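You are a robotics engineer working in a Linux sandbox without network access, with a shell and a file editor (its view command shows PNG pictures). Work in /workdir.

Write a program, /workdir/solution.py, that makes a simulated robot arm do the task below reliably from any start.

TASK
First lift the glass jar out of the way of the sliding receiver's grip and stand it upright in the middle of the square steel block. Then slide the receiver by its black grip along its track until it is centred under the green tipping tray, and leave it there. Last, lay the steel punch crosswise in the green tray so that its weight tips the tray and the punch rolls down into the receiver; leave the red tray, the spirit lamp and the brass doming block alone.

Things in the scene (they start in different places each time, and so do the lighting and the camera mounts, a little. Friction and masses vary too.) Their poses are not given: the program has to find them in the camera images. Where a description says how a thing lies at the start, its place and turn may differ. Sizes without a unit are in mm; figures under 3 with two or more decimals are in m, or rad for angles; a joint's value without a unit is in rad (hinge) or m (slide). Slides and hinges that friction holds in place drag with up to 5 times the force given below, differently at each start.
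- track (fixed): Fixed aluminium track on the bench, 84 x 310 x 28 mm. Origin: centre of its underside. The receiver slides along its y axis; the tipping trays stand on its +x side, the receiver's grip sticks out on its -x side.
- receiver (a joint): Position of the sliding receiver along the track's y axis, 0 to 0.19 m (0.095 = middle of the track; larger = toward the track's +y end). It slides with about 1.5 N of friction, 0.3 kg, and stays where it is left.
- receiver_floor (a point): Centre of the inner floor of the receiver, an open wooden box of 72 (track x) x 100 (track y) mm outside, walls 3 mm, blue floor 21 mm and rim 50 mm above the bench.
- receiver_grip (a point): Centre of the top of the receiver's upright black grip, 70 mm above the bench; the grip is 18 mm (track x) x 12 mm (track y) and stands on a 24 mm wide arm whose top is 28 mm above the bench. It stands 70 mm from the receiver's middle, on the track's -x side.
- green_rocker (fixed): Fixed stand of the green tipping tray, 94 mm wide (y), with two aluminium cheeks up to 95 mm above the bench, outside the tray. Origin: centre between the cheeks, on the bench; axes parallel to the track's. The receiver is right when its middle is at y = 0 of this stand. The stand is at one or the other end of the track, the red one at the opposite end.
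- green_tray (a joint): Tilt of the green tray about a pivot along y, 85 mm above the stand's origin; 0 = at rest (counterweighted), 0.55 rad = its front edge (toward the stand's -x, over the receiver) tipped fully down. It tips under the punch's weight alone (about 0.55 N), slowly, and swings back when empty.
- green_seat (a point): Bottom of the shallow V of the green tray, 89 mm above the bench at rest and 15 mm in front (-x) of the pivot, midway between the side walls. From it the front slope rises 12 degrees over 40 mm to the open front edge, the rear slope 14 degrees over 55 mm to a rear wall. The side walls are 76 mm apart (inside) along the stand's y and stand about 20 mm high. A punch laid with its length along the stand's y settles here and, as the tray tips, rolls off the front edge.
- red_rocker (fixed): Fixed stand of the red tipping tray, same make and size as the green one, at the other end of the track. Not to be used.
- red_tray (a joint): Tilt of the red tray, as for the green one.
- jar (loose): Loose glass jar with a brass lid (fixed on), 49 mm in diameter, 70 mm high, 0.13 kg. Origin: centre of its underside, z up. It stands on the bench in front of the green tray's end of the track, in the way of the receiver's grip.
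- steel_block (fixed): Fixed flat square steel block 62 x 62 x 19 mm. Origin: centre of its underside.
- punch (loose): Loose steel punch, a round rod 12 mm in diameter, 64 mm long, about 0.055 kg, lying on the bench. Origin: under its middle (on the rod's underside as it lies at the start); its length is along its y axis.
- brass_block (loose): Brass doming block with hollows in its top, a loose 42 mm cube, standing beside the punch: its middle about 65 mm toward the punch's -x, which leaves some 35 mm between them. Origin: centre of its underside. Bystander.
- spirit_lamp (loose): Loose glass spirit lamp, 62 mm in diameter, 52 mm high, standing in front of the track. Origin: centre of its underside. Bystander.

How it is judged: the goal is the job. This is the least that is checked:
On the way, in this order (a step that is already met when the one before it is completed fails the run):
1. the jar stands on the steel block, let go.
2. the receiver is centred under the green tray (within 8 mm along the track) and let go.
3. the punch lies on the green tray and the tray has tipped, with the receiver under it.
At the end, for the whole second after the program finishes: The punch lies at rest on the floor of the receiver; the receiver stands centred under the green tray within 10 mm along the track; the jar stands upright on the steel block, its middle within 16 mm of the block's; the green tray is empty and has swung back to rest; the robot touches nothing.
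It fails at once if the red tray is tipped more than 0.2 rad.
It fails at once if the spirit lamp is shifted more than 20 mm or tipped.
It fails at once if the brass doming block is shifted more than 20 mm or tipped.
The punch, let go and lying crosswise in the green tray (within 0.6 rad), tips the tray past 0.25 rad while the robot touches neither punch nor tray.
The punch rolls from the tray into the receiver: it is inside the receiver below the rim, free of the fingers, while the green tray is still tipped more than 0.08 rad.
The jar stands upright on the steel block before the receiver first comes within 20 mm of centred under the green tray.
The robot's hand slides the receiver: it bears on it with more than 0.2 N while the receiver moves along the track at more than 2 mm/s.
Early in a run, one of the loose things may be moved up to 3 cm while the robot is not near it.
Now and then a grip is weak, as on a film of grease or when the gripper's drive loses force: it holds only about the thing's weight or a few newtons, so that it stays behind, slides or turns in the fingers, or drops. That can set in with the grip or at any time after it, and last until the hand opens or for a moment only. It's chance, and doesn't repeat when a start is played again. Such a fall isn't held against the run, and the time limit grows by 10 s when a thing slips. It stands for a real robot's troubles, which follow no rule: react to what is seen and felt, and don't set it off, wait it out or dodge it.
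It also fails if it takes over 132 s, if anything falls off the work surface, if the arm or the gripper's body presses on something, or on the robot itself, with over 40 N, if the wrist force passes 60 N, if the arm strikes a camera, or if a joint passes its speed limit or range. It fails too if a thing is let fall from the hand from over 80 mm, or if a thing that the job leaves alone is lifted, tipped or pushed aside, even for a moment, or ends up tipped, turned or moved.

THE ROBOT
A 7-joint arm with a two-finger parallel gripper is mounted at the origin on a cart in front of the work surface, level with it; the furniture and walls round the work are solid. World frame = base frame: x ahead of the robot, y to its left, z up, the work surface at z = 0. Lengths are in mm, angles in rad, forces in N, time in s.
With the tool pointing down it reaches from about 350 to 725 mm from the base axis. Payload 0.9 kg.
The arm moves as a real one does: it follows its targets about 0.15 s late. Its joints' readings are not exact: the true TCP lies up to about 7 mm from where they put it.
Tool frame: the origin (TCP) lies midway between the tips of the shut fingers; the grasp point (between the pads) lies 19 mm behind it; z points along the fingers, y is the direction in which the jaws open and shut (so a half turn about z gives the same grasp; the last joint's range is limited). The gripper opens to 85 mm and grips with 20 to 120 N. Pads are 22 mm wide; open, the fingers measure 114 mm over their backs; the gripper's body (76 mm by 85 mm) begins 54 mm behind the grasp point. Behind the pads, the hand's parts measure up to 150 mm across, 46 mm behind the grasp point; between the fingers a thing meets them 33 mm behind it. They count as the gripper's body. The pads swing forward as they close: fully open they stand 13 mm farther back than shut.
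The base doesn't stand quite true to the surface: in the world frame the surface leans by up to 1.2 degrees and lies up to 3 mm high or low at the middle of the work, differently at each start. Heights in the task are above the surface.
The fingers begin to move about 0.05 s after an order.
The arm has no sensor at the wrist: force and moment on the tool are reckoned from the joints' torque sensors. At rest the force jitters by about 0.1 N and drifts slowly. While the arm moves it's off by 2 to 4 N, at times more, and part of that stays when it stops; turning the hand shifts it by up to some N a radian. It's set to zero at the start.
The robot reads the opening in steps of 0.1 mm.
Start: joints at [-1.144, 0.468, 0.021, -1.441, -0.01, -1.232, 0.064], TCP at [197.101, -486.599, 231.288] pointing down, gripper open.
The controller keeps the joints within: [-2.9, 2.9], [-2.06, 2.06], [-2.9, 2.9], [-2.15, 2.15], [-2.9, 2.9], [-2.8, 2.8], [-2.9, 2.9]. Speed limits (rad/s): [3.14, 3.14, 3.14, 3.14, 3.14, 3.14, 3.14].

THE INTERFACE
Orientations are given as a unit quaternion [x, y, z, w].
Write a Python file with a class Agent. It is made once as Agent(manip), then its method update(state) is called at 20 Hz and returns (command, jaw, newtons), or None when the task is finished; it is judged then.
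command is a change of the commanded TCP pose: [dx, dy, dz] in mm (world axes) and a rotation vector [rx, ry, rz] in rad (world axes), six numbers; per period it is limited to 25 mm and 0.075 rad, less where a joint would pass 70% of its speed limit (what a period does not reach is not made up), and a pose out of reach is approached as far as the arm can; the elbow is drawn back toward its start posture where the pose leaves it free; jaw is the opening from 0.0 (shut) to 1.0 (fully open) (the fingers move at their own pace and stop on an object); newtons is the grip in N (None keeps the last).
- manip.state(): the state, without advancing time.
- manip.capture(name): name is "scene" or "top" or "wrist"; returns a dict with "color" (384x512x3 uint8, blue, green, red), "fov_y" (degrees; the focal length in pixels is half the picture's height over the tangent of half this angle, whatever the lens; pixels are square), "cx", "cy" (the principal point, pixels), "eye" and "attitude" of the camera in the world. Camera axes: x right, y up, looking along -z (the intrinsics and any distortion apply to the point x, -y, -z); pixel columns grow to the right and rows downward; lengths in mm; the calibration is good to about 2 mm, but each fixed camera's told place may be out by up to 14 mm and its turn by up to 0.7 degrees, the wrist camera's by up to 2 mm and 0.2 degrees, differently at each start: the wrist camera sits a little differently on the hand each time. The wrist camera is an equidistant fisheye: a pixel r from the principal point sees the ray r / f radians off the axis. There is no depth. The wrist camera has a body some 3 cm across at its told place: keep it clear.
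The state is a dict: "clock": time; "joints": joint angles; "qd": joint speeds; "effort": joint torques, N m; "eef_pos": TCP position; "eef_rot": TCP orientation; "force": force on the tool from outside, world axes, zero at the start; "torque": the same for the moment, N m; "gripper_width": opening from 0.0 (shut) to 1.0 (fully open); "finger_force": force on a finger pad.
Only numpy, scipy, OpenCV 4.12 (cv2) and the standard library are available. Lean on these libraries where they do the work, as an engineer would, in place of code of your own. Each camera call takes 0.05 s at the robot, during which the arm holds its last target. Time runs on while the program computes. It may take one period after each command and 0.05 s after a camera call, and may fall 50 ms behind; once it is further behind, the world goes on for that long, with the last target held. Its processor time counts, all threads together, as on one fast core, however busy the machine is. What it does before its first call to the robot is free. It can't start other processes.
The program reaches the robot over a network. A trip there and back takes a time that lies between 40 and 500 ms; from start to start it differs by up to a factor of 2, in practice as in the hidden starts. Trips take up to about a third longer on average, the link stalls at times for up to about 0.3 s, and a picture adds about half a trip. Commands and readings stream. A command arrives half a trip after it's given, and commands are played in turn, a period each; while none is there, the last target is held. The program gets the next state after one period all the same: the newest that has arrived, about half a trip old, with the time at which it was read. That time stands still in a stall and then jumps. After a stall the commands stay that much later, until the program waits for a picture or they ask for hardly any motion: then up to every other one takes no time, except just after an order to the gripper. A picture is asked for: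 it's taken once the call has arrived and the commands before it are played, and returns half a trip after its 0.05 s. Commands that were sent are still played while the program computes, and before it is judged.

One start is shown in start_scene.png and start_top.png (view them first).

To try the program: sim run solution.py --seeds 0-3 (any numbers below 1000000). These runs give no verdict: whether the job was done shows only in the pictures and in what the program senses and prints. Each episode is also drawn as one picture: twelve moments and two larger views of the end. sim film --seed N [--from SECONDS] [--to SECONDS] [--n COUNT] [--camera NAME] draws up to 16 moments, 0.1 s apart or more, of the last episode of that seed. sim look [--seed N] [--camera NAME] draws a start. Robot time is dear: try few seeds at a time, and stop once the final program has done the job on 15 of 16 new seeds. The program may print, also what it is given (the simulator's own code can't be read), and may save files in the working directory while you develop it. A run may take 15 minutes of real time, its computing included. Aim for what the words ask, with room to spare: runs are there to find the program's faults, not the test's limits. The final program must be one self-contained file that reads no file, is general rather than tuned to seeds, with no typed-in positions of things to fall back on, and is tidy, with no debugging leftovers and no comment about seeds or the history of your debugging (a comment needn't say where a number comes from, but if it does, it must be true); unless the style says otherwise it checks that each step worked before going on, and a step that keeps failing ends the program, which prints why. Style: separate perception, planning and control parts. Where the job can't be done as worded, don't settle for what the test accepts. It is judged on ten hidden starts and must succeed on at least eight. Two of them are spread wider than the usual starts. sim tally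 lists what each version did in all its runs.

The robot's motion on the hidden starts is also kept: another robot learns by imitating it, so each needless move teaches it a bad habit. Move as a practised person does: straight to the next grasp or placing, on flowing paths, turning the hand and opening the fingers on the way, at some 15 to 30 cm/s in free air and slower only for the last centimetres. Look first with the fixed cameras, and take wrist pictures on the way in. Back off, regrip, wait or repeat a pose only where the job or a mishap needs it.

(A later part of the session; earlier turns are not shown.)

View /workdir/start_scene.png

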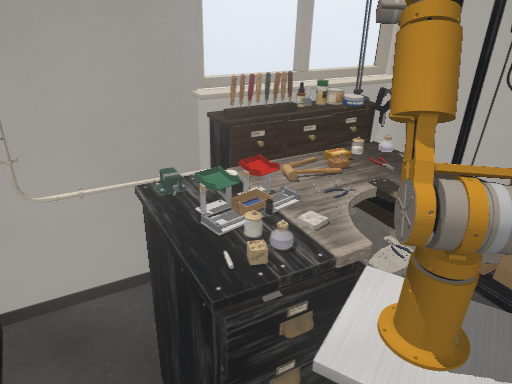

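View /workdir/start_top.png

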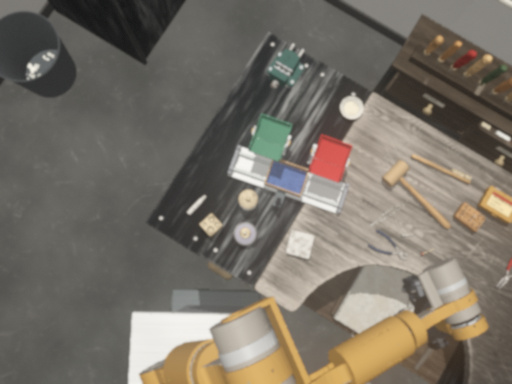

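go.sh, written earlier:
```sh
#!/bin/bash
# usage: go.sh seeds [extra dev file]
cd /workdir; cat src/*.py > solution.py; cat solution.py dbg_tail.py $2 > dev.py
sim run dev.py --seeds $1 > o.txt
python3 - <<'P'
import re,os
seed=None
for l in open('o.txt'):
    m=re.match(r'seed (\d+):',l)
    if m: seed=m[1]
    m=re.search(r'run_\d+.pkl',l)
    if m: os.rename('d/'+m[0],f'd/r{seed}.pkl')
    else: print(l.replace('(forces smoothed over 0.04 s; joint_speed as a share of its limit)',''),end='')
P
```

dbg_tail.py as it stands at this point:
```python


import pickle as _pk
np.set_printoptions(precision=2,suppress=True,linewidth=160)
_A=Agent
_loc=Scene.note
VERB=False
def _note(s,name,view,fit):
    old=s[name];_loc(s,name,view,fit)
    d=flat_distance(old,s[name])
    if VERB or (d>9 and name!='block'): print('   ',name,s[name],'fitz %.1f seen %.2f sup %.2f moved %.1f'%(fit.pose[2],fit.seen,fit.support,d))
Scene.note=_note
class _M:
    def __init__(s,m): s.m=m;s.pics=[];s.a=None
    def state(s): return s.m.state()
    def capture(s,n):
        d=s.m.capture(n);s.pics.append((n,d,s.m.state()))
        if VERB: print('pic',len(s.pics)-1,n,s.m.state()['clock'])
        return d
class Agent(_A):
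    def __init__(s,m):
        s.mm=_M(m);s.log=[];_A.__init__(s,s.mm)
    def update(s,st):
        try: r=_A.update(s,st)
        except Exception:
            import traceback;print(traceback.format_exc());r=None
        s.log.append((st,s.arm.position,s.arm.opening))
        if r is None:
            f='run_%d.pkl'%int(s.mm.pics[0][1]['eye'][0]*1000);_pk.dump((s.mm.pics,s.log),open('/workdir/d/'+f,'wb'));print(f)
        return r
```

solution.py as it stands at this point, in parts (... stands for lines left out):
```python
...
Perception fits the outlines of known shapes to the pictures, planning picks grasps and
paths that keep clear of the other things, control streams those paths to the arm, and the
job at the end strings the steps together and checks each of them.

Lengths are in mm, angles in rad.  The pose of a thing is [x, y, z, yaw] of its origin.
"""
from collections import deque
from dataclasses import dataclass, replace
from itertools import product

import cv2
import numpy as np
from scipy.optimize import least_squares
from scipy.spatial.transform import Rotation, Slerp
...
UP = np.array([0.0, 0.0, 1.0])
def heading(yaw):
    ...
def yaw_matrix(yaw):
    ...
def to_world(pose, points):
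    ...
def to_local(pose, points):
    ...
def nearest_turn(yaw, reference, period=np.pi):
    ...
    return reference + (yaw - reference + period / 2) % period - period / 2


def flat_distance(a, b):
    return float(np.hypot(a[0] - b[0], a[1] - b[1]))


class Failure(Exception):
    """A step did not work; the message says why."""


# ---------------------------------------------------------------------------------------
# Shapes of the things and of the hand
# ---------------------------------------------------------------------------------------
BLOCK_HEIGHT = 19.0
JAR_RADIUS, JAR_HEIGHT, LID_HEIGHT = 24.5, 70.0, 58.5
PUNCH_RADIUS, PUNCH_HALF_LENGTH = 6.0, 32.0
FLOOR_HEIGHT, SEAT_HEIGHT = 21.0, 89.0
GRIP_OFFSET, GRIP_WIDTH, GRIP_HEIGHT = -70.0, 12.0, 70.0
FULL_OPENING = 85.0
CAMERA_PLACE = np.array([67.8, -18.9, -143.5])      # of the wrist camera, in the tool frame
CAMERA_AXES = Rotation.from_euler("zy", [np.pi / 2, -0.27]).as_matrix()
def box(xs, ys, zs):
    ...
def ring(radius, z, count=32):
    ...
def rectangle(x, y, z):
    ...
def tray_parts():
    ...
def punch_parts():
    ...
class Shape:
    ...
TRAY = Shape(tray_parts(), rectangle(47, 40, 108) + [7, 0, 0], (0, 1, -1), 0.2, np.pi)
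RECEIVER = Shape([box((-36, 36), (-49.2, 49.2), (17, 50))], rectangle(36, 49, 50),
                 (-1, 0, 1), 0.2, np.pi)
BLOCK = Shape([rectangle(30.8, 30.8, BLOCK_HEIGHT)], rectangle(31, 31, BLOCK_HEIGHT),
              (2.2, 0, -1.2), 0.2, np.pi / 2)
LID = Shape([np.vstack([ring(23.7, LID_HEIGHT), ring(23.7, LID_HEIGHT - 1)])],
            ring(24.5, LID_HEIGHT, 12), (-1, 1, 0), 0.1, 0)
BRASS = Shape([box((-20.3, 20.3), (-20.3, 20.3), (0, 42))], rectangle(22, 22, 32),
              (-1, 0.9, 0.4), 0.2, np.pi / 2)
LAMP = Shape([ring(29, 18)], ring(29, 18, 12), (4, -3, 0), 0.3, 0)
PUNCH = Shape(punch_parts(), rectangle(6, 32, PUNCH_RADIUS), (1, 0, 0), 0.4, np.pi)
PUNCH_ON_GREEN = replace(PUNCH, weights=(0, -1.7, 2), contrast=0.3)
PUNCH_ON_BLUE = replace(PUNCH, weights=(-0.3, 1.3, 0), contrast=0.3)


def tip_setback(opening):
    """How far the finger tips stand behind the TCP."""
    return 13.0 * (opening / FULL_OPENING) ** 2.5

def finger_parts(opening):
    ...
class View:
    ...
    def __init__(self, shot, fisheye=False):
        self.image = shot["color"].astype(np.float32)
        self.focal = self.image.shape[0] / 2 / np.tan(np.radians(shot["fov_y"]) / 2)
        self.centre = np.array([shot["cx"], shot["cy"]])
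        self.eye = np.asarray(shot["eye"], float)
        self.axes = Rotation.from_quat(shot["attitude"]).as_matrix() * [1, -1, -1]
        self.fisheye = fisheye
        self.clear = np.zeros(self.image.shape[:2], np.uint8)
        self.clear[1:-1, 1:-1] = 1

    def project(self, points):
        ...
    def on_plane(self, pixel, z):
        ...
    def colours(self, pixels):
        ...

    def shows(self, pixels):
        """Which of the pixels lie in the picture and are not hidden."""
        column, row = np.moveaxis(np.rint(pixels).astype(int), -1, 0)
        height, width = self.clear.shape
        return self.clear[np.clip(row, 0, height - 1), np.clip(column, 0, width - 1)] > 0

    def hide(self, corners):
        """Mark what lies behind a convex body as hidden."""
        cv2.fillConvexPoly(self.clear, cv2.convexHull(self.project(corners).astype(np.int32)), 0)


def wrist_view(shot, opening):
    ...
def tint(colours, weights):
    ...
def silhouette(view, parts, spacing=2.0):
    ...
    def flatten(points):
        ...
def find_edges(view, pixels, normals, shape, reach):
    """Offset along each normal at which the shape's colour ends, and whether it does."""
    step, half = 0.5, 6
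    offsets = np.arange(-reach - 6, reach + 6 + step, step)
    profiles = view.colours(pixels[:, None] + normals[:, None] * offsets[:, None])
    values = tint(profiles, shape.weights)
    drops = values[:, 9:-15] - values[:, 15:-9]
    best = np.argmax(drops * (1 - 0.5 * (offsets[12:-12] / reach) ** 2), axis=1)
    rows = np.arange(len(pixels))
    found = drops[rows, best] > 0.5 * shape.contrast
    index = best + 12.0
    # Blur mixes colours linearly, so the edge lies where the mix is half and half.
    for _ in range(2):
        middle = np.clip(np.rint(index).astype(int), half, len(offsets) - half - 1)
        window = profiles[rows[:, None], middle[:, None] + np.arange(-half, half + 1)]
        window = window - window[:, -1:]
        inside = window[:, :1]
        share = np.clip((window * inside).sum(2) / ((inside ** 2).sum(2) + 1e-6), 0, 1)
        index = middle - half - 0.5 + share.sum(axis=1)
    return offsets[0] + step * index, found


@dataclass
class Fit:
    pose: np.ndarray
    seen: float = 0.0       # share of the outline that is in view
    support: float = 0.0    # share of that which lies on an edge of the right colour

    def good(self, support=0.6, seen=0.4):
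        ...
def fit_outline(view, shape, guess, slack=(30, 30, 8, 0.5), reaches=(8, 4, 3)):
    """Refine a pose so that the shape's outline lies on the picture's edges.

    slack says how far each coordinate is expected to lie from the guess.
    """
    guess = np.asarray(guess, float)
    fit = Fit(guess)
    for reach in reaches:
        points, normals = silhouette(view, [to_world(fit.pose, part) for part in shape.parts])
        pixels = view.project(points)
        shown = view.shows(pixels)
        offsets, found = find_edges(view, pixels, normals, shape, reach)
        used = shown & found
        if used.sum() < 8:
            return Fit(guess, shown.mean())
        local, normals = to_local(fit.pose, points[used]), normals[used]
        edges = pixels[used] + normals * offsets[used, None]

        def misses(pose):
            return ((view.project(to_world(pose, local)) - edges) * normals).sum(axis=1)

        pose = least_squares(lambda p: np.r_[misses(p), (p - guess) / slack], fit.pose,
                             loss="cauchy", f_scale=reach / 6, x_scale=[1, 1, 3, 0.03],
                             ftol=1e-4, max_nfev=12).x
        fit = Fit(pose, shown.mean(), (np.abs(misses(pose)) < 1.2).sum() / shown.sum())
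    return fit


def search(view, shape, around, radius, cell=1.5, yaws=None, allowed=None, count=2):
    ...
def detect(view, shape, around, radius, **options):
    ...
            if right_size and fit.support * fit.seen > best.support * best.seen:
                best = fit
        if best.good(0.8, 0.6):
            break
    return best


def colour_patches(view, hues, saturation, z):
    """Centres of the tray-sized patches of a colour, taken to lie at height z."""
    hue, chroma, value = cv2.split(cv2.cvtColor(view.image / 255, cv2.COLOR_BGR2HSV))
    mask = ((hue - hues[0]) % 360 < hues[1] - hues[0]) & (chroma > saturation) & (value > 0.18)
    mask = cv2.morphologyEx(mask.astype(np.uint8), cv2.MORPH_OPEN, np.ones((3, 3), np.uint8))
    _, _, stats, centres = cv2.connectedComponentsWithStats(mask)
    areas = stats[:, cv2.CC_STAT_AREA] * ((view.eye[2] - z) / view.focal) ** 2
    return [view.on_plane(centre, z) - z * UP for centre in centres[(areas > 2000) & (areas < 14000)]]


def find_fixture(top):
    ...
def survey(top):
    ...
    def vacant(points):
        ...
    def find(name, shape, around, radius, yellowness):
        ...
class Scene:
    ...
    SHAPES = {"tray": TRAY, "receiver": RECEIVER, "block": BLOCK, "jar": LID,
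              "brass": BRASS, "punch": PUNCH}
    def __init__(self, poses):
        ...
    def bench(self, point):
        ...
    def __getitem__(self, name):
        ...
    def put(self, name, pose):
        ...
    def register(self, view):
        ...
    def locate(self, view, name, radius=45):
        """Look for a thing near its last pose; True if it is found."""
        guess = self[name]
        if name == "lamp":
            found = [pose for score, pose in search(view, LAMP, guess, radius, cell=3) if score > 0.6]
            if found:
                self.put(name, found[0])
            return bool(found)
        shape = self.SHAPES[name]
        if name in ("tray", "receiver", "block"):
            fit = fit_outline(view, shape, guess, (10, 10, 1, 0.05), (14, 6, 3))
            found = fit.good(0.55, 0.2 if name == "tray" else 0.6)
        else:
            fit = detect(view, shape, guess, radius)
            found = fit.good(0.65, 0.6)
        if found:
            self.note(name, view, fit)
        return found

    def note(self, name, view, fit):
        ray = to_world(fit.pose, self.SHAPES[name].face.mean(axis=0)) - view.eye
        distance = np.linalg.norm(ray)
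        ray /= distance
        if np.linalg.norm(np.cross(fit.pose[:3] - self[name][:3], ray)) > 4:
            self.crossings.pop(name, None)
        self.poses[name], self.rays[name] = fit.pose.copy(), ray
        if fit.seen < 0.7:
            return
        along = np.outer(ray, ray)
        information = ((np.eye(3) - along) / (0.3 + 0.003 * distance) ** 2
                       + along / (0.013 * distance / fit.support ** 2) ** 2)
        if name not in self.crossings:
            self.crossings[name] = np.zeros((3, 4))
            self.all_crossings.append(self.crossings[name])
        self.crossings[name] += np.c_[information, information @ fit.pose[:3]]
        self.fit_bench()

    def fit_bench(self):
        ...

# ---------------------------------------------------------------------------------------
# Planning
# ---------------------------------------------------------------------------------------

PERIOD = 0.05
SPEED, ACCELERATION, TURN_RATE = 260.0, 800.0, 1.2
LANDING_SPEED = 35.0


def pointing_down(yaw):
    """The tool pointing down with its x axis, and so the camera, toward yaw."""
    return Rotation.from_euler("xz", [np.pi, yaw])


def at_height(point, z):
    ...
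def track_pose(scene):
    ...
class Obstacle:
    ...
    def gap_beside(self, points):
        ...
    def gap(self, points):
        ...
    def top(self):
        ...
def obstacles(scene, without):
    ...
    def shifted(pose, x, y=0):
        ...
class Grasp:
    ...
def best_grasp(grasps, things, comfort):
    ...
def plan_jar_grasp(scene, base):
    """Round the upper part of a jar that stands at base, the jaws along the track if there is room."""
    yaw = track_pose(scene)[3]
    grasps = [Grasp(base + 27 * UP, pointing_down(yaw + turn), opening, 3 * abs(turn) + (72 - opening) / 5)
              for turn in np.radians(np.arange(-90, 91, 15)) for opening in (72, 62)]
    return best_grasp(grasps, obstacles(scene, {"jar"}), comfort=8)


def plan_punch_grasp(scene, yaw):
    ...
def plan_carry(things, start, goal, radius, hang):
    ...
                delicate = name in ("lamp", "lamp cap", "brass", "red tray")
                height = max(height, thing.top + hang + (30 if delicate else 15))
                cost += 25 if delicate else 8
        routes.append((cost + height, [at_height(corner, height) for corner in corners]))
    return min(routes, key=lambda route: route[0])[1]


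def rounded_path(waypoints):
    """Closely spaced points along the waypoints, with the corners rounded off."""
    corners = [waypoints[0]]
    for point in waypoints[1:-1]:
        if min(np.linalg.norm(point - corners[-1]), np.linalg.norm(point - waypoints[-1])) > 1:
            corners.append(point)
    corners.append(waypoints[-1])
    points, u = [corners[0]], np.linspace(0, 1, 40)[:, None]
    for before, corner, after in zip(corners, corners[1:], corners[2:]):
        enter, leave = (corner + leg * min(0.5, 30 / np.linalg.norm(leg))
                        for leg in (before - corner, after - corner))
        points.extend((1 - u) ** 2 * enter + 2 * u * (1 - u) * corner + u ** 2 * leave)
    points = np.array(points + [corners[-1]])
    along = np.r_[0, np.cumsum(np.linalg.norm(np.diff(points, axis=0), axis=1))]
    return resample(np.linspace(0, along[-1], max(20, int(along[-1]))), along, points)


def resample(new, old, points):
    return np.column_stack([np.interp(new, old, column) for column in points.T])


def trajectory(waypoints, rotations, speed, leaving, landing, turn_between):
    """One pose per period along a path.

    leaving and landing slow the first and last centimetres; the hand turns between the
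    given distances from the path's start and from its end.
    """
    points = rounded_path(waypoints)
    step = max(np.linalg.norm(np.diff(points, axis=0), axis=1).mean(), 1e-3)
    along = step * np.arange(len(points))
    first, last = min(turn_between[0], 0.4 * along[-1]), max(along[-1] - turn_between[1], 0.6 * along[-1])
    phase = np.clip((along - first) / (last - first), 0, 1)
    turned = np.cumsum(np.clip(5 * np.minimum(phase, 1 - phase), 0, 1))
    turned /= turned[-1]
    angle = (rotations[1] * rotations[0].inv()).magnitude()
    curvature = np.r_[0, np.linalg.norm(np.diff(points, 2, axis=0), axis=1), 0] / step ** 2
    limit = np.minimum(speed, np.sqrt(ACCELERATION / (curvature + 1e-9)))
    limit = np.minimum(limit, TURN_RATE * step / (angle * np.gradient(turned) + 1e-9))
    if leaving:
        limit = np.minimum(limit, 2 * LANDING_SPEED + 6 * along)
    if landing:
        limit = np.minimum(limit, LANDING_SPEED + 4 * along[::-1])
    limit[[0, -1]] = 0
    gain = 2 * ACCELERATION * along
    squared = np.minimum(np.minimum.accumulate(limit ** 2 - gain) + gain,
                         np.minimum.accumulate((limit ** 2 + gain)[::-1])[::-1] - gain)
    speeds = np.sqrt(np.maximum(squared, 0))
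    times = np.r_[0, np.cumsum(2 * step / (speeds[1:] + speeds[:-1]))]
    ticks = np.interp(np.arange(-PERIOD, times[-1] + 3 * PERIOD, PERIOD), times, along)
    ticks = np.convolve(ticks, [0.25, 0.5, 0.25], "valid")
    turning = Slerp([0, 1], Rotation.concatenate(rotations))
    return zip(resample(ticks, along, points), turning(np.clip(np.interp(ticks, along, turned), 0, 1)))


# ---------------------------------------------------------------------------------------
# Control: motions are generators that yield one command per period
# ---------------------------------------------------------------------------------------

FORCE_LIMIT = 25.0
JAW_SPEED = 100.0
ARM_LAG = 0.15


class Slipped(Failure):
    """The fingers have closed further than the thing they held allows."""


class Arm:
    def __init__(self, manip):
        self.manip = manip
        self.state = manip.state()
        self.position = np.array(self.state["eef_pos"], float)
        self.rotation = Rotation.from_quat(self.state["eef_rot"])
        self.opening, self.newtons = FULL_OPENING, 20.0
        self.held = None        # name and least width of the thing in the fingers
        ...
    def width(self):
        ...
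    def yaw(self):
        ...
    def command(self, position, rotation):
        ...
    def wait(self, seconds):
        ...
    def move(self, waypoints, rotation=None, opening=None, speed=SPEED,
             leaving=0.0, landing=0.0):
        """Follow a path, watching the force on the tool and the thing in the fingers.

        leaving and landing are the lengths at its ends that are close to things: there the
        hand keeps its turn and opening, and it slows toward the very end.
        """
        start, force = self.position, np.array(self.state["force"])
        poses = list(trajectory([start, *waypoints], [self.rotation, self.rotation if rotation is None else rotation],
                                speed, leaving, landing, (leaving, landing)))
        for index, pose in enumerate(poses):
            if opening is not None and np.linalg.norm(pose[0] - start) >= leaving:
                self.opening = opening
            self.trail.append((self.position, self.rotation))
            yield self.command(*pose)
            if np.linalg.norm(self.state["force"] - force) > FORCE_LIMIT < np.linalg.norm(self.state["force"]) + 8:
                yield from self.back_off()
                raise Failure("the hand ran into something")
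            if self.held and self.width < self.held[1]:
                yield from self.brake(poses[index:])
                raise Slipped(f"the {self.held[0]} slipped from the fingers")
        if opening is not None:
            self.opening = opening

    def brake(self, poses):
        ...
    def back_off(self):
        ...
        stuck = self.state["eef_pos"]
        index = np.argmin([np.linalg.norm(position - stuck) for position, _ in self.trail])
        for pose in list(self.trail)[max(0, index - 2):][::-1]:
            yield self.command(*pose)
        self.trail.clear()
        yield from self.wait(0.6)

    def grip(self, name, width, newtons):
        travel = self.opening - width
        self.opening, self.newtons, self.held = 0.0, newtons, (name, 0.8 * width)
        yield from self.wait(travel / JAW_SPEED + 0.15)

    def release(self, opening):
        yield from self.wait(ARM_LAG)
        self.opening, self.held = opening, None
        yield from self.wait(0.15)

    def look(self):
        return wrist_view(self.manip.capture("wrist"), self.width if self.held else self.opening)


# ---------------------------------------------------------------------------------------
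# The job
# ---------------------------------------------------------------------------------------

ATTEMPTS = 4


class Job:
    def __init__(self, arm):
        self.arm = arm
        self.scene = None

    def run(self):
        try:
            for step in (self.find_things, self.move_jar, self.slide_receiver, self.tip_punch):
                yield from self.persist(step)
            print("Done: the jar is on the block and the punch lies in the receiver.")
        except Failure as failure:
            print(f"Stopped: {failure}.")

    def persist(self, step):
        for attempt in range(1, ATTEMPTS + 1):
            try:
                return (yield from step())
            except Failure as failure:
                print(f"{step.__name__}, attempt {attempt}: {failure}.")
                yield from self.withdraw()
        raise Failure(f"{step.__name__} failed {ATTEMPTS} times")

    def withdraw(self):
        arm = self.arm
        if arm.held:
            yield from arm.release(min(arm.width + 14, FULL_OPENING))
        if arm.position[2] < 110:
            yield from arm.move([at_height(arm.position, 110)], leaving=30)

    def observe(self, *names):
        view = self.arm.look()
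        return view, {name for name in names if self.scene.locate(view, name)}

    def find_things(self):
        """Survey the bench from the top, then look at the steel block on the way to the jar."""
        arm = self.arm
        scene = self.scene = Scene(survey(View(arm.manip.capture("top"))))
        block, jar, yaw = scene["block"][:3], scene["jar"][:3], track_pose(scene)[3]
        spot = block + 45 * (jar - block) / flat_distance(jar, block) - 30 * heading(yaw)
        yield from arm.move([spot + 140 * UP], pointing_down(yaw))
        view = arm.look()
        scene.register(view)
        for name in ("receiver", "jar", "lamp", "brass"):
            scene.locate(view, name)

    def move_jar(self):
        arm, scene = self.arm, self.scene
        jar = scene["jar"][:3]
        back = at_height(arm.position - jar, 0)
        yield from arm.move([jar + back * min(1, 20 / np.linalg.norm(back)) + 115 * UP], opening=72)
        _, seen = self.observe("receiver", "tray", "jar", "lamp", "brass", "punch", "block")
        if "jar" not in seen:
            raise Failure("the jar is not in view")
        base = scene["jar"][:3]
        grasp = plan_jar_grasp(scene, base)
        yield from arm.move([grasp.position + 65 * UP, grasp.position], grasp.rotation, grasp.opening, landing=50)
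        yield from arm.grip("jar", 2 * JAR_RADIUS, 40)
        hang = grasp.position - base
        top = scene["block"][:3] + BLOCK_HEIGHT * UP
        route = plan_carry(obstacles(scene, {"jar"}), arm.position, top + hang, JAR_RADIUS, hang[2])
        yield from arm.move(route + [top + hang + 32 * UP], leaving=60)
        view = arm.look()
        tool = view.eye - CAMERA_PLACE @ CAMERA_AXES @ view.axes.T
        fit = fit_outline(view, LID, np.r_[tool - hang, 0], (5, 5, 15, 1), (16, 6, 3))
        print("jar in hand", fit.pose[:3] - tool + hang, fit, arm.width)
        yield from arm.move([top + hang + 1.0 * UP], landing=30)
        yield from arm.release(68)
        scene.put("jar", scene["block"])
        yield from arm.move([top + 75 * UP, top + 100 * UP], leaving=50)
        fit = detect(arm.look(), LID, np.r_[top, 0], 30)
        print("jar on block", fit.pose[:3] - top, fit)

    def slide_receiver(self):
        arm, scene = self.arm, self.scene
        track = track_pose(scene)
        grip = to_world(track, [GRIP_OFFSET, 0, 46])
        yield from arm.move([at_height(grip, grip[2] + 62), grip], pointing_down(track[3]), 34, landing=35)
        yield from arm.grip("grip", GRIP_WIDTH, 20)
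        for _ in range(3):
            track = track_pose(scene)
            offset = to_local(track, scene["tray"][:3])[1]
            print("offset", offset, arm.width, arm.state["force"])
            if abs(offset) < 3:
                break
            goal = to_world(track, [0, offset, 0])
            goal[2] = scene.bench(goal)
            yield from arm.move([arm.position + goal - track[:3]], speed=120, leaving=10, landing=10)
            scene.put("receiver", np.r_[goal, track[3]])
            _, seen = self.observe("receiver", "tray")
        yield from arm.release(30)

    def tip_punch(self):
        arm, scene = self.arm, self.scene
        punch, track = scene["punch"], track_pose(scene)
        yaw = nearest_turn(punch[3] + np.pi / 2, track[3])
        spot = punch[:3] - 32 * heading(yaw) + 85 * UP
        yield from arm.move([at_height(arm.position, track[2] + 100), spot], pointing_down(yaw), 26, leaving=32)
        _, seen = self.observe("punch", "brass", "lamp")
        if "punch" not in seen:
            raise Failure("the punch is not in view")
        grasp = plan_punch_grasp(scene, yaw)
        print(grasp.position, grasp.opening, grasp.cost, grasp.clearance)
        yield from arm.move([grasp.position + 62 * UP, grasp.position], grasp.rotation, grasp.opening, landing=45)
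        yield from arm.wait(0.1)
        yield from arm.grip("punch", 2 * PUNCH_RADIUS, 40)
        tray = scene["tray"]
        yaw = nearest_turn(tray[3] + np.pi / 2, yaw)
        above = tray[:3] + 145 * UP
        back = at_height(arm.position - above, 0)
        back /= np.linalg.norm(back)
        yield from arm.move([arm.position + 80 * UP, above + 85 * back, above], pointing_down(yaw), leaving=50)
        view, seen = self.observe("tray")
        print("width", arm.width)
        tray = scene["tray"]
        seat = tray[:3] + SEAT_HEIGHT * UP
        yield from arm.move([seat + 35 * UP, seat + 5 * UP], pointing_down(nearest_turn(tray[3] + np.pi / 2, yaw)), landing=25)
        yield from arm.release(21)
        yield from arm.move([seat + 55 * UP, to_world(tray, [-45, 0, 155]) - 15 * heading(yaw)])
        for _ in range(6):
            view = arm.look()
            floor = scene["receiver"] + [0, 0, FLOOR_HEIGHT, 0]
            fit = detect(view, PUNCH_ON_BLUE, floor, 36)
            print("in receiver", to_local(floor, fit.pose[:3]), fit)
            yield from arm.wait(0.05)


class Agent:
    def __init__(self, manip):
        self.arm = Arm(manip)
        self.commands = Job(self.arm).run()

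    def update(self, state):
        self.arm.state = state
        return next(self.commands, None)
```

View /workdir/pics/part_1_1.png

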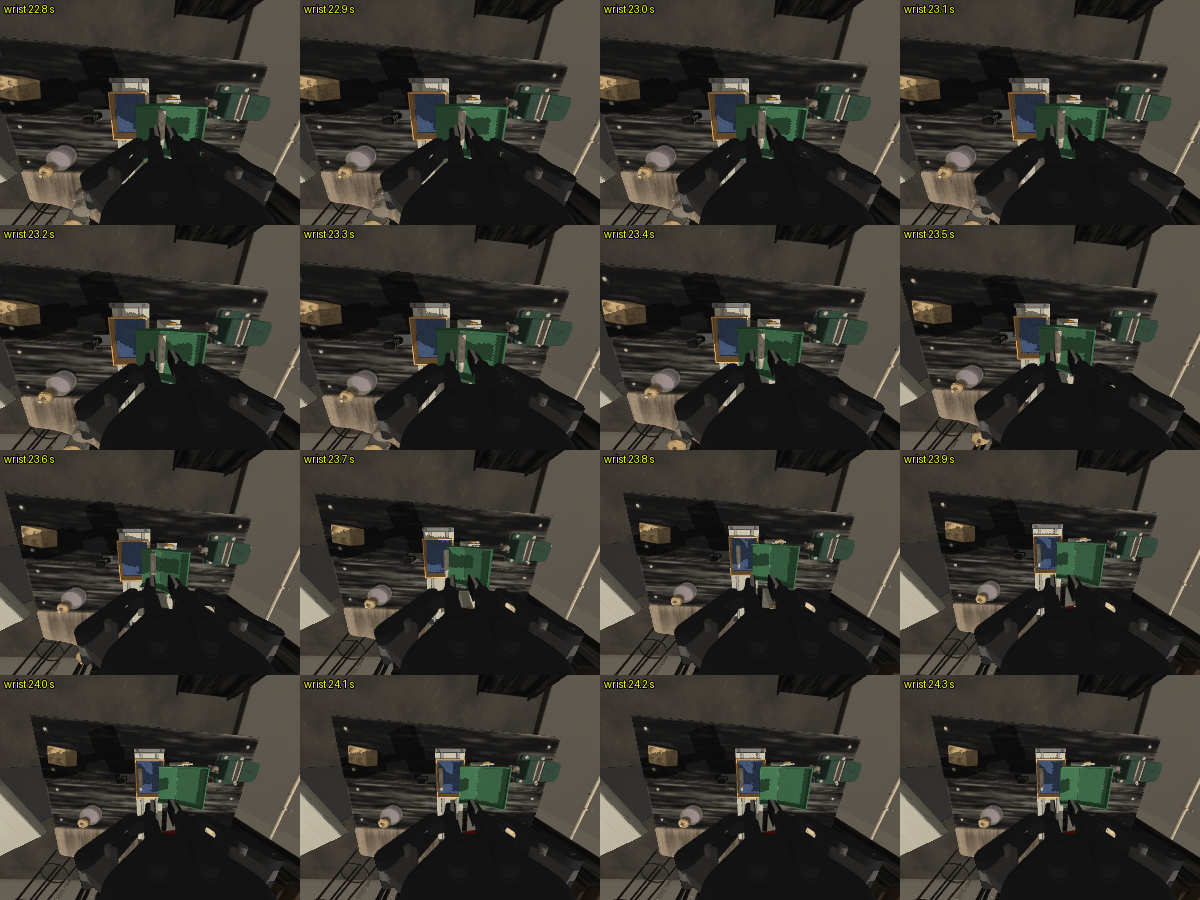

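```bash
cd /workdir; cat > ed.py <<'E'
def sub(p,a,b):
    p='/workdir/src/'+p+'.py';s=open(p).read();assert a in s,a;open(p,'w').write(s.replace(a,b))
def between(p,a,b,new):
    p='/workdir/src/'+p+'.py';s=open(p).read();i=s.index(a);j=s.index(b,i) if b else len(s);open(p,'w').write(s[:i]+new+s[j:])
E
python3 - <<'E'
from ed import *
sub('a_core',"from dataclasses","from copy import copy\nfrom dataclasses")
between('c_fit',"    def hide(self","def tint(",'''    def behind(self, bodies):
        """The same view with what lies behind some convex bodies marked as hidden."""
        view = copy(self)
        view.clear = self.clear.copy()
        for corners in bodies:
            outline = cv2.convexHull(self.project(corners).astype(np.int32))
            cv2.fillConvexPoly(view.clear, outline, 0)
            cv2.polylines(view.clear, [outline], True, 0, 6)
        return view


class WristView(View):
    """A wrist picture; tool is where the TCP was when it was taken."""

    def __init__(self, shot):
        super().__init__(shot, fisheye=True)
        self.tool = self.from_tool(np.zeros(3))

    def from_tool(self, points):
        return (points - CAMERA_PLACE) @ CAMERA_AXES @ self.axes.T + self.eye

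    def past_hand(self, opening):
        palm = box((-20, 20), (-43, 43), (-85,))
        return self.behind(self.from_tool(part) for part in finger_parts(opening) + [palm])


''')
sub('c_fit',"self.clear[1:-1, 1:-1]","self.clear[4:-4, 4:-4]")
sub('c_fit',"right colour\n","right colour\n    anchor: np.ndarray = None   # middle of the part of the outline that was used\n")
sub('c_fit',"< 1.2).sum() / shown.sum())","< 1.2).sum() / shown.sum(),\n                  to_world(pose, local.mean(axis=0)))")
sub('d_scene',"to_world(fit.pose, self.SHAPES[name].face.mean(axis=0)) - view.eye","fit.anchor - view.eye")
sub('d_scene',"        if fit.seen < 0.7:\n            return\n","")
sub('d_scene',"0.013 * distance / fit.support ** 2","0.013 * distance / (fit.seen * fit.support ** 2)")
sub('d_scene','''        if name in ("tray", "receiver", "block"):
            fit = fit_outline(view, shape, guess, (10, 10, 1, 0.05), (14, 6, 3))
            found = fit.good(0.55, 0.2 if name == "tray" else 0.6)
        else:
            fit = detect(view, shape, guess, radius)
            found = fit.good(0.65, 0.6)
''','''        if name == "receiver":
            view = view.behind(to_world(self[tray], np.vstack(TRAY.parts)) for tray in ("tray", "red tray"))
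            fit = detect(view, shape, guess, radius, cell=2, yaws=[guess[3]])
            found = fit.good(0.55, 0.5)
        elif name in ("tray", "block"):
            fit = fit_outline(view, shape, guess, (10, 10, 1, 0.05), (14, 6, 3))
            found = fit.good(0.55, 0.2 if name == "tray" else 0.6)
        else:
            fit = detect(view, shape, guess, radius)
            found = fit.good(0.65, 0.6)
''')
sub('d_scene','''def colour_patches''','''def jar_in_hand(view, hang):
    """Offset of the TCP from the base of the held jar, which may have slid down from hang."""
    fits = [fit_outline(view, LID, np.r_[view.tool - hang - slide * UP, 0], (5, 5, 15, 1), (12, 5, 3))
            for slide in (0, 12, 24)]
    fit = max(fits, key=lambda fit: fit.support)
    return view.tool - fit.pose[:3] if fit.good(0.5) else None


def punch_in_hand(view):
    """How far the held punch's middle lies along the tool's x axis, seen against the green tray."""
    xs = np.arange(13.0, 62.0, 0.25)
    pixels = view.project(view.from_tool(np.outer(xs, [1, 0, 0]) + [0, 0, -4]))
    greenness = tint(view.colours(pixels[None]), TRAY.weights)[0]
    green = greenness > 0.5 * greenness.max()
    if greenness.max() < TRAY.contrast or green[0]:
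        return None
    return xs[green.argmax()] - PUNCH_HALF_LENGTH


def colour_patches''')
sub('b_shapes',"PUNCH_ON_GREEN = replace(PUNCH, weights=(0, -1.7, 2), contrast=0.3)\n","")
sub('f_control',"JAW_SPEED = 100.0","JAW_SPEED = 140.0")
between('f_control',"    def grip(self",None,'''    def grip(self, name, width, newtons):
        """Close on a thing; whether it is really held is watched during the next moves."""
        travel = self.opening - width
        self.opening, self.newtons, self.held = 0.0, newtons, (name, width - 7)
        yield from self.wait(travel / JAW_SPEED + 0.1)

    def release(self, opening):
        """Open as the arm arrives.  The fingers answer sooner than the arm, so it may leave at once."""
        yield from self.wait(ARM_LAG)
        self.opening, self.held = opening, None
        yield from self.wait(PERIOD)

    def picture(self):
        return WristView(self.manip.capture("wrist"))

    def look(self):
        return self.picture().past_hand(self.width if self.held else self.opening)


''')
between('f_control',"        start, force = self.position","        for index, pose",'''        start, force = self.position, np.array(self.state["force"])
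        rotations = [self.rotation, self.rotation if rotation is None else rotation]
        poses = list(trajectory([start, *waypoints], rotations, speed, leaving, landing))
''')
sub('f_control','''if np.linalg.norm(self.state["force"] - force) > FORCE_LIMIT < np.linalg.norm(self.state["force"]) + 8:''','''if self.force > limit:''')
sub('f_control','''start, force = self.position, np.array(self.state["force"])''','''start, limit = self.position, max(FORCE_LIMIT, self.force + 10)''')
sub('f_control','FORCE_LIMIT = 25.0','FORCE_LIMIT = 30.0')
sub('f_control','''    @property
    def yaw''','''    @property
    def force(self):
        return np.linalg.norm(self.state["force"])

    @property
    def yaw''')
sub('e_plan',", landing, turn_between)",", landing)")
sub('e_plan',"turn_between[0]","leaving");sub('e_plan',"turn_between[1]","landing")
sub('e_plan','''    leaving and landing slow the first and last centimetres; the hand turns between the
    given distances from the path's start and from its end.''','''    leaving and landing are the lengths at the path's ends that are close to things: there
    the hand does not turn, and it slows toward the very end.''')
between('f_control','''        """Follow a path, watching''',"        start, limit",'''        """Follow a path, watching the force on the tool and the thing in the fingers.

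        The fingers go to the new opening once the hand has covered the length leaving.
        """
''')
between('g_job',"ATTEMPTS = 4","class Agent",'''ATTEMPTS = 4
GRIP_PLAY = 1.5


class Job:
    def __init__(self, arm):
        self.arm = arm
        self.scene = None

    def run(self):
        try:
            for step in (self.find_things, self.move_jar, self.slide_receiver, self.tip_punch):
                yield from self.persist(step)
            print("Done: the jar stands on the block and the punch lies in the receiver.")
        except Failure as failure:
            print(f"Stopped: {failure}.")

    def persist(self, step):
        for attempt in range(1, ATTEMPTS + 1):
            try:
                return (yield from step(again=attempt > 1))
            except Failure as failure:
                print(f"{step.__name__}, attempt {attempt}: {failure}.")
                yield from self.withdraw()
        raise Failure(f"{step.__name__} failed {ATTEMPTS} times")

    def withdraw(self):
        """Rise clear of the things; whatever is still held stays in the hand."""
        arm = self.arm
        if arm.position[2] < 100:
            yield from arm.move([at_height(arm.position, 110)], leaving=30)

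    def observe(self, *names, radius=45):
        view = self.arm.look()
        return view, {name for name in names if self.scene.locate(view, name, radius)}

    def lose(self, name, place):
        """Note that a thing has left the fingers at a place."""
        self.arm.held = None
        self.scene.put(name, np.r_[place, self.arm.yaw + np.pi / 2])

    def find_things(self, again):
        """Survey the bench from the top, then look at the steel block on the way to the jar."""
        arm = self.arm
        if self.scene is None:
            self.scene = Scene(survey(View(arm.manip.capture("top"))))
        scene = self.scene
        block, jar, yaw = scene["block"][:3], scene["jar"][:3], track_pose(scene)[3]
        spot = block + 45 * level_direction(block, jar) - 30 * heading(yaw) + 140 * UP
        if again and flat_distance(arm.position, spot) < 150:
            spot = arm.position + 20 * UP + 35 * level_direction(block, jar)
        yield from arm.move([spot], pointing_down(yaw))
        view = arm.look()
        scene.register(view)
        for name in ("receiver", "jar", "lamp", "brass", "punch"):
            scene.locate(view, name)

    # -- the jar --

    def move_jar(self, again):
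        arm, scene = self.arm, self.scene
        if not arm.held:
            base = yield from self.find_jar(again)
            if flat_distance(base, scene["block"]) < 7:
                return
            grasp = plan_jar_grasp(scene, base)
            yield from self.take("jar", grasp, 2 * JAR_RADIUS)
        top = scene["block"][:3] + BLOCK_HEIGHT * UP
        yield from self.carry_jar(top)
        yield from arm.release(68)
        scene.put("jar", scene["block"])
        yield from arm.move([top + 100 * UP], leaving=50)
        fit = detect(arm.look(), LID, np.r_[top, 0], 35)
        if not fit.good(0.55) or flat_distance(fit.pose, top) > 9:
            raise Failure("the jar does not stand in the middle of the block")

    def find_jar(self, again):
        """Go over the jar and return the centre of its base."""
        arm, scene = self.arm, self.scene
        jar = scene["jar"][:3]
        spot = jar + 20 * level_direction(jar, arm.position) + (135 if again else 115) * UP
        yield from arm.move([spot], pointing_down(track_pose(scene)[3]), 72)
        view, seen = self.observe("receiver", "tray", "jar", "lamp", "brass", "punch", "block")
        if again:
            top = scene["block"] + [0, 0, BLOCK_HEIGHT, 0]
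            fit = detect(view, LID, top, 30)
            if fit.good():
                return at_height(fit.pose, top[2])
        if "jar" not in seen and not scene.locate(view, "jar", 180):
            raise Failure("the jar is not to be seen standing")
        return scene["jar"][:3]

    def take(self, name, grasp, width):
        if grasp.clearance < 0:
            raise Failure(f"there is no room for the fingers round the {name}")
        yield from self.arm.move([grasp.position + 62 * UP, grasp.position], grasp.rotation,
                                 grasp.opening, landing=48)
        yield from self.arm.wait(0.1)
        yield from self.arm.grip(name, width, 35)

    def carry_jar(self, top):
        """Bring the held jar down on top, allowing for how far it has slid in the fingers."""
        arm, hang = self.arm, JAR_GRASP_HEIGHT * UP
        while True:
            try:
                route = plan_carry(obstacles(self.scene, {"jar"}), arm.position, top + hang,
                                   JAR_RADIUS, hang[2])
                yield from arm.move(route + [top + hang + 32 * UP], leaving=60)
                seen = jar_in_hand(arm.picture(), hang)
                if seen is not None and np.linalg.norm(seen - hang) > 4:
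                    hang = seen
                return (yield from arm.move([top + hang + 1.0 * UP], landing=30))
            except Slipped as slip:
                yield from arm.wait(0.4)
                if arm.width < 3:
                    self.lose("jar", slip.place)
                    raise
                # The fingers have caught the knob of the lid.
                arm.held, hang = ("jar", 3), (LID_HEIGHT + 4) * UP

    # -- the receiver --

    def slide_receiver(self, again):
        """Close the fingers loosely round the grip, so that it cannot bind, and push it along."""
        arm, scene = self.arm, self.scene
        if again or "tray" not in scene.rays or "receiver" not in scene.rays:
            track = track_pose(scene)
            yield from arm.move([to_world(track, [GRIP_OFFSET, 0, 115])], pointing_down(track[3]), 34)
            if len(self.observe("receiver", "tray", radius=110)[1]) < 2:
                raise Failure("the receiver and the green tray are not both in view")
        track = track_pose(scene)
        if abs(to_local(track, scene["tray"][:3])[1]) < 3:
            return
        grip = to_world(track, [GRIP_OFFSET, 0, 46])
        yield from arm.move([grip + 62 * UP, grip], pointing_down(track[3]), 34, landing=35)
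        arm.opening, arm.newtons = GRIP_WIDTH + GRIP_PLAY, 40
        yield from arm.wait(0.15)
        try:
            yield from self.push_receiver(to_local(track, scene["tray"][:3])[1])
        finally:
            arm.opening = min(max(arm.width + 6, 30), FULL_OPENING)

    def push_receiver(self, offset):
        arm, scene = self.arm, self.scene
        for _ in range(3):
            track = track_pose(scene)
            goal = arm.position + (offset + np.sign(offset) * GRIP_PLAY / 2) * heading(track[3] + np.pi / 2)
            goal[2] += scene.bench(goal) - scene.bench(arm.position)
            yield from arm.move([goal], speed=150, leaving=10, landing=10)
            scene.put("receiver", np.r_[to_world(track, [0, offset, 0]), track[3]])
            view, seen = self.observe("receiver", "tray", radius=30)
            if "receiver" not in seen or arm.width > GRIP_WIDTH + GRIP_PLAY + 5:
                raise Failure("the receiver has not followed the hand")
            still_to_come = arm.position - view.tool
            offset = to_local(track_pose(scene), scene["tray"][:3] - still_to_come)[1]
            if abs(offset) < 3.5:
                return
        raise Failure("the receiver does not come to rest under the green tray")

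    # -- the punch --

    def tip_punch(self, again):
        arm, scene = self.arm, self.scene
        if not arm.held:
            yield from self.find_punch()
            yield from self.take("punch", plan_punch_grasp(scene, arm.yaw), 2 * PUNCH_RADIUS)
        try:
            yield from self.lay_punch()
        except Slipped as slip:
            self.lose("punch", slip.place)
            arm.opening = 21
            if flat_distance(slip.place, scene["tray"]) > 35:
                raise
        yield from self.watch_punch_land()

    def find_punch(self):
        """Go over the punch, turned to grasp it; look wider if it has gone from its place."""
        arm, scene = self.arm, self.scene
        for _ in range(2):
            punch, track = scene["punch"], track_pose(scene)
            yaw = nearest_turn(punch[3] + np.pi / 2, track[3])
            spot = punch[:3] - 32 * heading(yaw) + 85 * UP
            route = plan_flight(obstacles(scene, {"punch"}), arm.position, spot)
            yield from arm.move(route, pointing_down(yaw), 26, leaving=32)
            if "punch" in self.observe("punch", "brass", "lamp")[1]:
                return
            yield from arm.move([to_world(track, [-150, 0, 190])], pointing_down(track[3]))
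            if not self.observe("punch", radius=220)[1]:
                break
        raise Failure("the punch is not to be seen on the bench")

    def lay_punch(self):
        arm, scene = self.arm, self.scene
        tray = scene["tray"]
        yaw = nearest_turn(tray[3] + np.pi / 2, arm.yaw)
        above = tray[:3] + 145 * UP
        lifted = at_height(arm.position, max(arm.position[2], tray[2] + 90))
        route = plan_flight(obstacles(scene, {"punch"}), lifted, above)
        yield from arm.move(route, pointing_down(yaw), leaving=50)
        view, _ = self.observe("tray")
        tray = scene["tray"]
        yaw = nearest_turn(tray[3] + np.pi / 2, yaw)
        seat = tray[:3] + SEAT_HEIGHT * UP - (punch_in_hand(view) or 0) * heading(yaw)
        yield from arm.move([seat + 35 * UP, seat + 5 * UP], pointing_down(yaw), landing=25)
        yield from arm.release(21)

    def watch_punch_land(self):
        """Rise out of the tray and see the punch come to rest in the receiver."""
        arm, scene = self.arm, self.scene
        tray, floor = scene["tray"], scene["receiver"] + [0, 0, FLOOR_HEIGHT, 0]
        spot = to_world(tray, [-40, 0, 160]) - 15 * heading(arm.yaw)
        yield from arm.move([at_height(arm.position, spot[2] - 5), spot])
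        last = None
        for _ in range(10):
            view = arm.look()
            punch = detect(view, PUNCH_ON_BLUE, floor, 36)
            still = punch.good() and last is not None and flat_distance(punch.pose, last) < 1.5
            if still and fit_outline(view, TRAY, tray, reaches=(4, 3)).good():
                return
            last = punch.pose if punch.good() else None
        raise Failure("the punch has not come to rest in the receiver")


''')
sub('a_core','''class Failure''','''def level_direction(start, goal):
    return heading(np.arctan2(goal[1] - start[1], goal[0] - start[0]))


class Failure''')
sub('f_control','''held allows."""
''','''held allows."""

    def __init__(self, name, place):
        super().__init__(f"the {name} slipped from the fingers")
        self.place = np.array(place, float)
''')
sub('f_control','''                yield from self.brake(poses[index:])
                raise Slipped(f"the {self.held[0]} slipped from the fingers")''','''                slip = Slipped(self.held[0], self.state["eef_pos"])
                yield from self.brake(poses[index:])
                raise slip''')
sub('e_plan',"base + 27 * UP","base + JAR_GRASP_HEIGHT * UP")
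sub('e_plan',"LANDING_SPEED = 35.0\n","LANDING_SPEED = 35.0\nJAR_GRASP_HEIGHT = 27.0\n")
sub('e_plan','''def rounded_path''','''def plan_flight(things, start, goal):
    """Waypoints that rise from start and run to goal, raised wherever things stand in the way."""
    line = np.linspace(start, goal, 25)
    floor = line[:, 2].copy()
    for thing in things.values():
        # The fingers spread as they rise, so a thing off to the side may stand taller.
        floor = np.maximum(floor, thing.top + 18 - 1.5 * np.maximum(thing.gap_beside(line) - 34, 0))
    # Stretch a string over that profile.
    corners = [0]
    while corners[-1] < len(line) - 1:
        rise = floor[corners[-1] + 1:] - floor[corners[-1]]
        slopes = np.round(rise / np.arange(1, len(rise) + 1), 6)
        corners.append(corners[-1] + len(rise) - np.argmax(slopes[::-1]))
    return [at_height(line[index], floor[index]) for index in corners]


def rounded_path''')
s=open('dbg_tail.py').read()
s=s.replace("        if r is None:\n            f='run_%d.pkl'%int(s.mm.pics[0][1]['eye'][0]*1000);_pk.dump((s.mm.pics,s.log),open('/workdir/d/'+f,'wb'));print(f)",
"        if r is None or len(s.log)%40==1:\n            f='run_%d.pkl'%int(s.mm.pics[0][1]['eye'][0]*1000);_pk.dump((s.mm.pics,s.log),open('/workdir/d/'+f,'wb'))\n            if len(s.log)==1: print(f)")
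s+='''
def _wrap(f,show):
    def g(*a,**k):
        r=f(*a,**k);show(r,*a);return r
    return g
jar_in_hand=_wrap(jar_in_hand,lambda r,*a:print('   jar hang',r))
punch_in_hand=_wrap(punch_in_hand,lambda r,*a:print('   punch off',r))
best_grasp=_wrap(best_grasp,lambda r,*a:(r.cost>0 or r.clearance<5) and print('   grasp cost %.1f clear %.1f open %d'%(r.cost,r.clearance,r.opening)))
def _d(r,v,sh,around,rad):
    if (sh is LID and rad==35) or sh is PUNCH_ON_BLUE: print('   check',to_local(around,r.pose[:3]),'sup %.2f seen %.2f'%(r.support,r.seen))
detect=_wrap(detect,_d)
Job.observe=_wrap(Job.observe,lambda r,j,*n: n==('receiver','tray') and print('   recv off %.1f'%to_local(track_pose(j.scene),j.scene['tray'][:3]-j.arm.position+r[0].tool)[1],r[1]))
'''
open('dbg_tail.py','w').write(s)
E
cat > touch.py <<'E'
_run=Job.run
def _r(s):
    yield from _run(s)
    a=s.arm;p=_G[-1].position-.5*UP
    yield from a.move([at_height(p,150),p+8*UP],_G[-1].rotation,0,landing=60)
    for i in range(12): yield a.command(a.position-.12*UP,a.rotation)
    f0=a.state['force'][2]
    while a.state['force'][2]-f0<4: yield a.command(a.position-.12*UP,a.rotation)
    print('TOUCH est-true %.1f'%(p[2]-a.state['eef_pos'][2]))
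    for i in range(5): yield a.command(a.position+2*UP,a.rotation)
Job.run=_r
_G=[]
best_grasp=_wrap(best_grasp,lambda r,*a:_G.append(r))
E
./go.sh 2-6 touch.py
```

```text
seed 2: ran (32.08 s, 0.31 s of it while the program computed)
  peaks : {'wrist_N': 53.81, 'joint_speed': 0.27}
  printed:
       jar hang [-0.74  0.68 28.34]
       check [-0.45 -3.58 -3.54] sup 0.91 seen 1.00
       recv off -1.1 {'tray', 'receiver'}
        brass [389.61  43.81  -2.62   1.06] fitz 1.4 seen 1.00 sup 0.97 moved 10.1
       grasp cost 1.0 clear 5.5 open 26
    tip_punch, attempt 1: the hand ran into something.
       punch off 1.25
       check [-9.73 -0.04 -3.47] sup 1.00 seen 1.00
       check [-9.15  0.19 -3.38] sup 1.00 seen 1.00
    Done: the jar stands on the block and the punch lies in the receiver.
    TOUCH est-true -1.4
seed 3: ran (33.27 s, 0.34 s of it while the program computed)
  peaks : {'wrist_N': 18.02, 'joint_speed': 0.44}
  printed:
       jar hang [-0.5   0.34 30.66]
       check [-3.24  0.35 -7.39] sup 0.97 seen 1.00
       recv off -2.4 {'tray', 'receiver'}
       grasp cost 1.0 clear 5.0 open 26
       punch off 1.25
       check [-17.84   1.16  -2.09] sup 0.94 seen 1.00
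       check [-16.2    0.93  -2.71] sup 0.99 seen 1.00
       check [-16.22   0.97  -2.83] sup 1.00 seen 1.00
    Done: the jar stands on the block and the punch lies in the receiver.
    TOUCH est-true 4.6
seed 4: stopped at 46.12 s: the force at the wrist passed 60 N (46.12 s, 0.75 s of it while the program computed)
  peaks : {'wrist_N': 63.3, 'joint_speed': 0.36}
  printed:
       jar hang [-1.99  0.67 25.81]
       check [ 1.01 -0.08 -0.89] sup 0.88 seen 1.00
       recv off 0.5 {'tray', 'receiver'}
       grasp cost 0.0 clear 4.1 open 26
    tip_punch, attempt 1: the hand ran into something.
       punch off 1.25
       check [-27.92   0.1   -7.62] sup 0.20 seen 1.00
       check [11.36 41.16 -5.34] sup 0.24 seen 1.00
       check [11.36 41.53 -2.75] sup 0.24 seen 1.00
       check [11.13 41.73 -2.45] sup 0.24 seen 1.00
       check [11.25 41.56 -3.3 ] sup 0.24 seen 1.00
       check [11.22 41.24 -3.91] sup 0.22 seen 1.00
       check [11.07 41.45 -3.47] sup 0.24 seen 1.00
       check [11.16 41.63 -2.88] sup 0.23 seen 1.00
       check [11.29 41.58 -3.34] sup 0.24 seen 1.00
       check [ 10.84  40.99 -12.23] sup 0.24 seen 1.00
    tip_punch, attempt 2: the punch has not come to rest in the receiver.
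        punch [510.19 -80.97  -3.13   2.56] fitz -25.8 seen 1.00 sup 0.66 moved 79.3
        punch [537.83 -84.13  -3.66   4.16] fitz -18.1 seen 1.00 sup 0.68 moved 27.8
       grasp cost 0.0 clear -27.2 open 26
    tip_punch, attempt 3: there is no room for the fingers round the punch.
        punch [510.36 -80.67  -3.55   2.56] fitz -27.0 seen 1.00 sup 0.68 moved 27.7
        punch [537.81 -84.32  -4.15   4.16] fitz -17.9 seen 1.00 sup 0.70 moved 27.7
       grasp cost 0.0 clear -27.2 open 26
    tip_punch, attempt 4: there is no room for the fingers round the punch.
    Stopped: tip_punch failed 4 times.
seed 5: ran (30.64 s, 0.33 s of it while the program computed)
  peaks : {'wrist_N': 16.94, 'joint_speed': 0.38}
  printed:
        punch [541.82 -40.12  -4.74   3.22] fitz -13.3 seen 1.00 sup 1.00 moved 9.9
       jar hang [-0.62  0.85 30.77]
       check [-0.78 -1.24 -2.27] sup 0.88 seen 1.00
       recv off 0.5 {'tray', 'receiver'}
       grasp cost 1.0 clear 6.0 open 26
       punch off 0.75
       check [-27.91  -7.32   0.63] sup 0.57 seen 1.00
       check [-11.17   5.16  -0.27] sup 0.63 seen 1.00
       check [-10.98   4.79   0.61] sup 0.63 seen 1.00
    Done: the jar stands on the block and the punch lies in the receiver.
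    TOUCH est-true -0.7
seed 6: ran (22.37 s, 0.28 s of it while the program computed)
  peaks : {'wrist_N': 26.52, 'joint_speed': 0.4}
  printed:
       jar hang [ 0.55  0.28 30.46]
       check [-0.67 -0.23 -0.83] sup 0.85 seen 1.00
       recv off -0.2 {'receiver', 'tray'}
        punch [465.08  27.16   5.52   2.69] fitz 14.4 seen 1.00 sup 0.92 moved 11.7
       grasp cost 1.0 clear 3.4 open 26
    tip_punch, attempt 1: the hand ran into something.
    Stopped: the punch slipped from the fingers.
    Traceback (most recent call last):
      File "/workdir/dev.py", line 1117, in update
        try: r=_A.update(s,st)
               ~~~~~~~~~^^^^^^
      File "/workdir/dev.py", line 1093, in update
        return next(self.commands, None)
      File "/workdir/dev.py", line 1141, in _r
        yield from a.move([at_height(p,150),p+8*UP],_G[-1].rotation,0,landing=60)
      File "/workdir/dev.py", line 821, in move
        raise slip
    program.Slipped: the punch slipped from the fingers
seed 2 drawn, picture: /workdir/pics/film_27_2.png
seed 3 drawn, picture: /workdir/pics/film_27_3.png
seed 4 drawn, picture: /workdir/pics/film_27_4.png
seed 5 drawn, picture: /workdir/pics/film_27_5.png
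seed 6 drawn, picture: /workdir/pics/film_27_6.png
5 run
```

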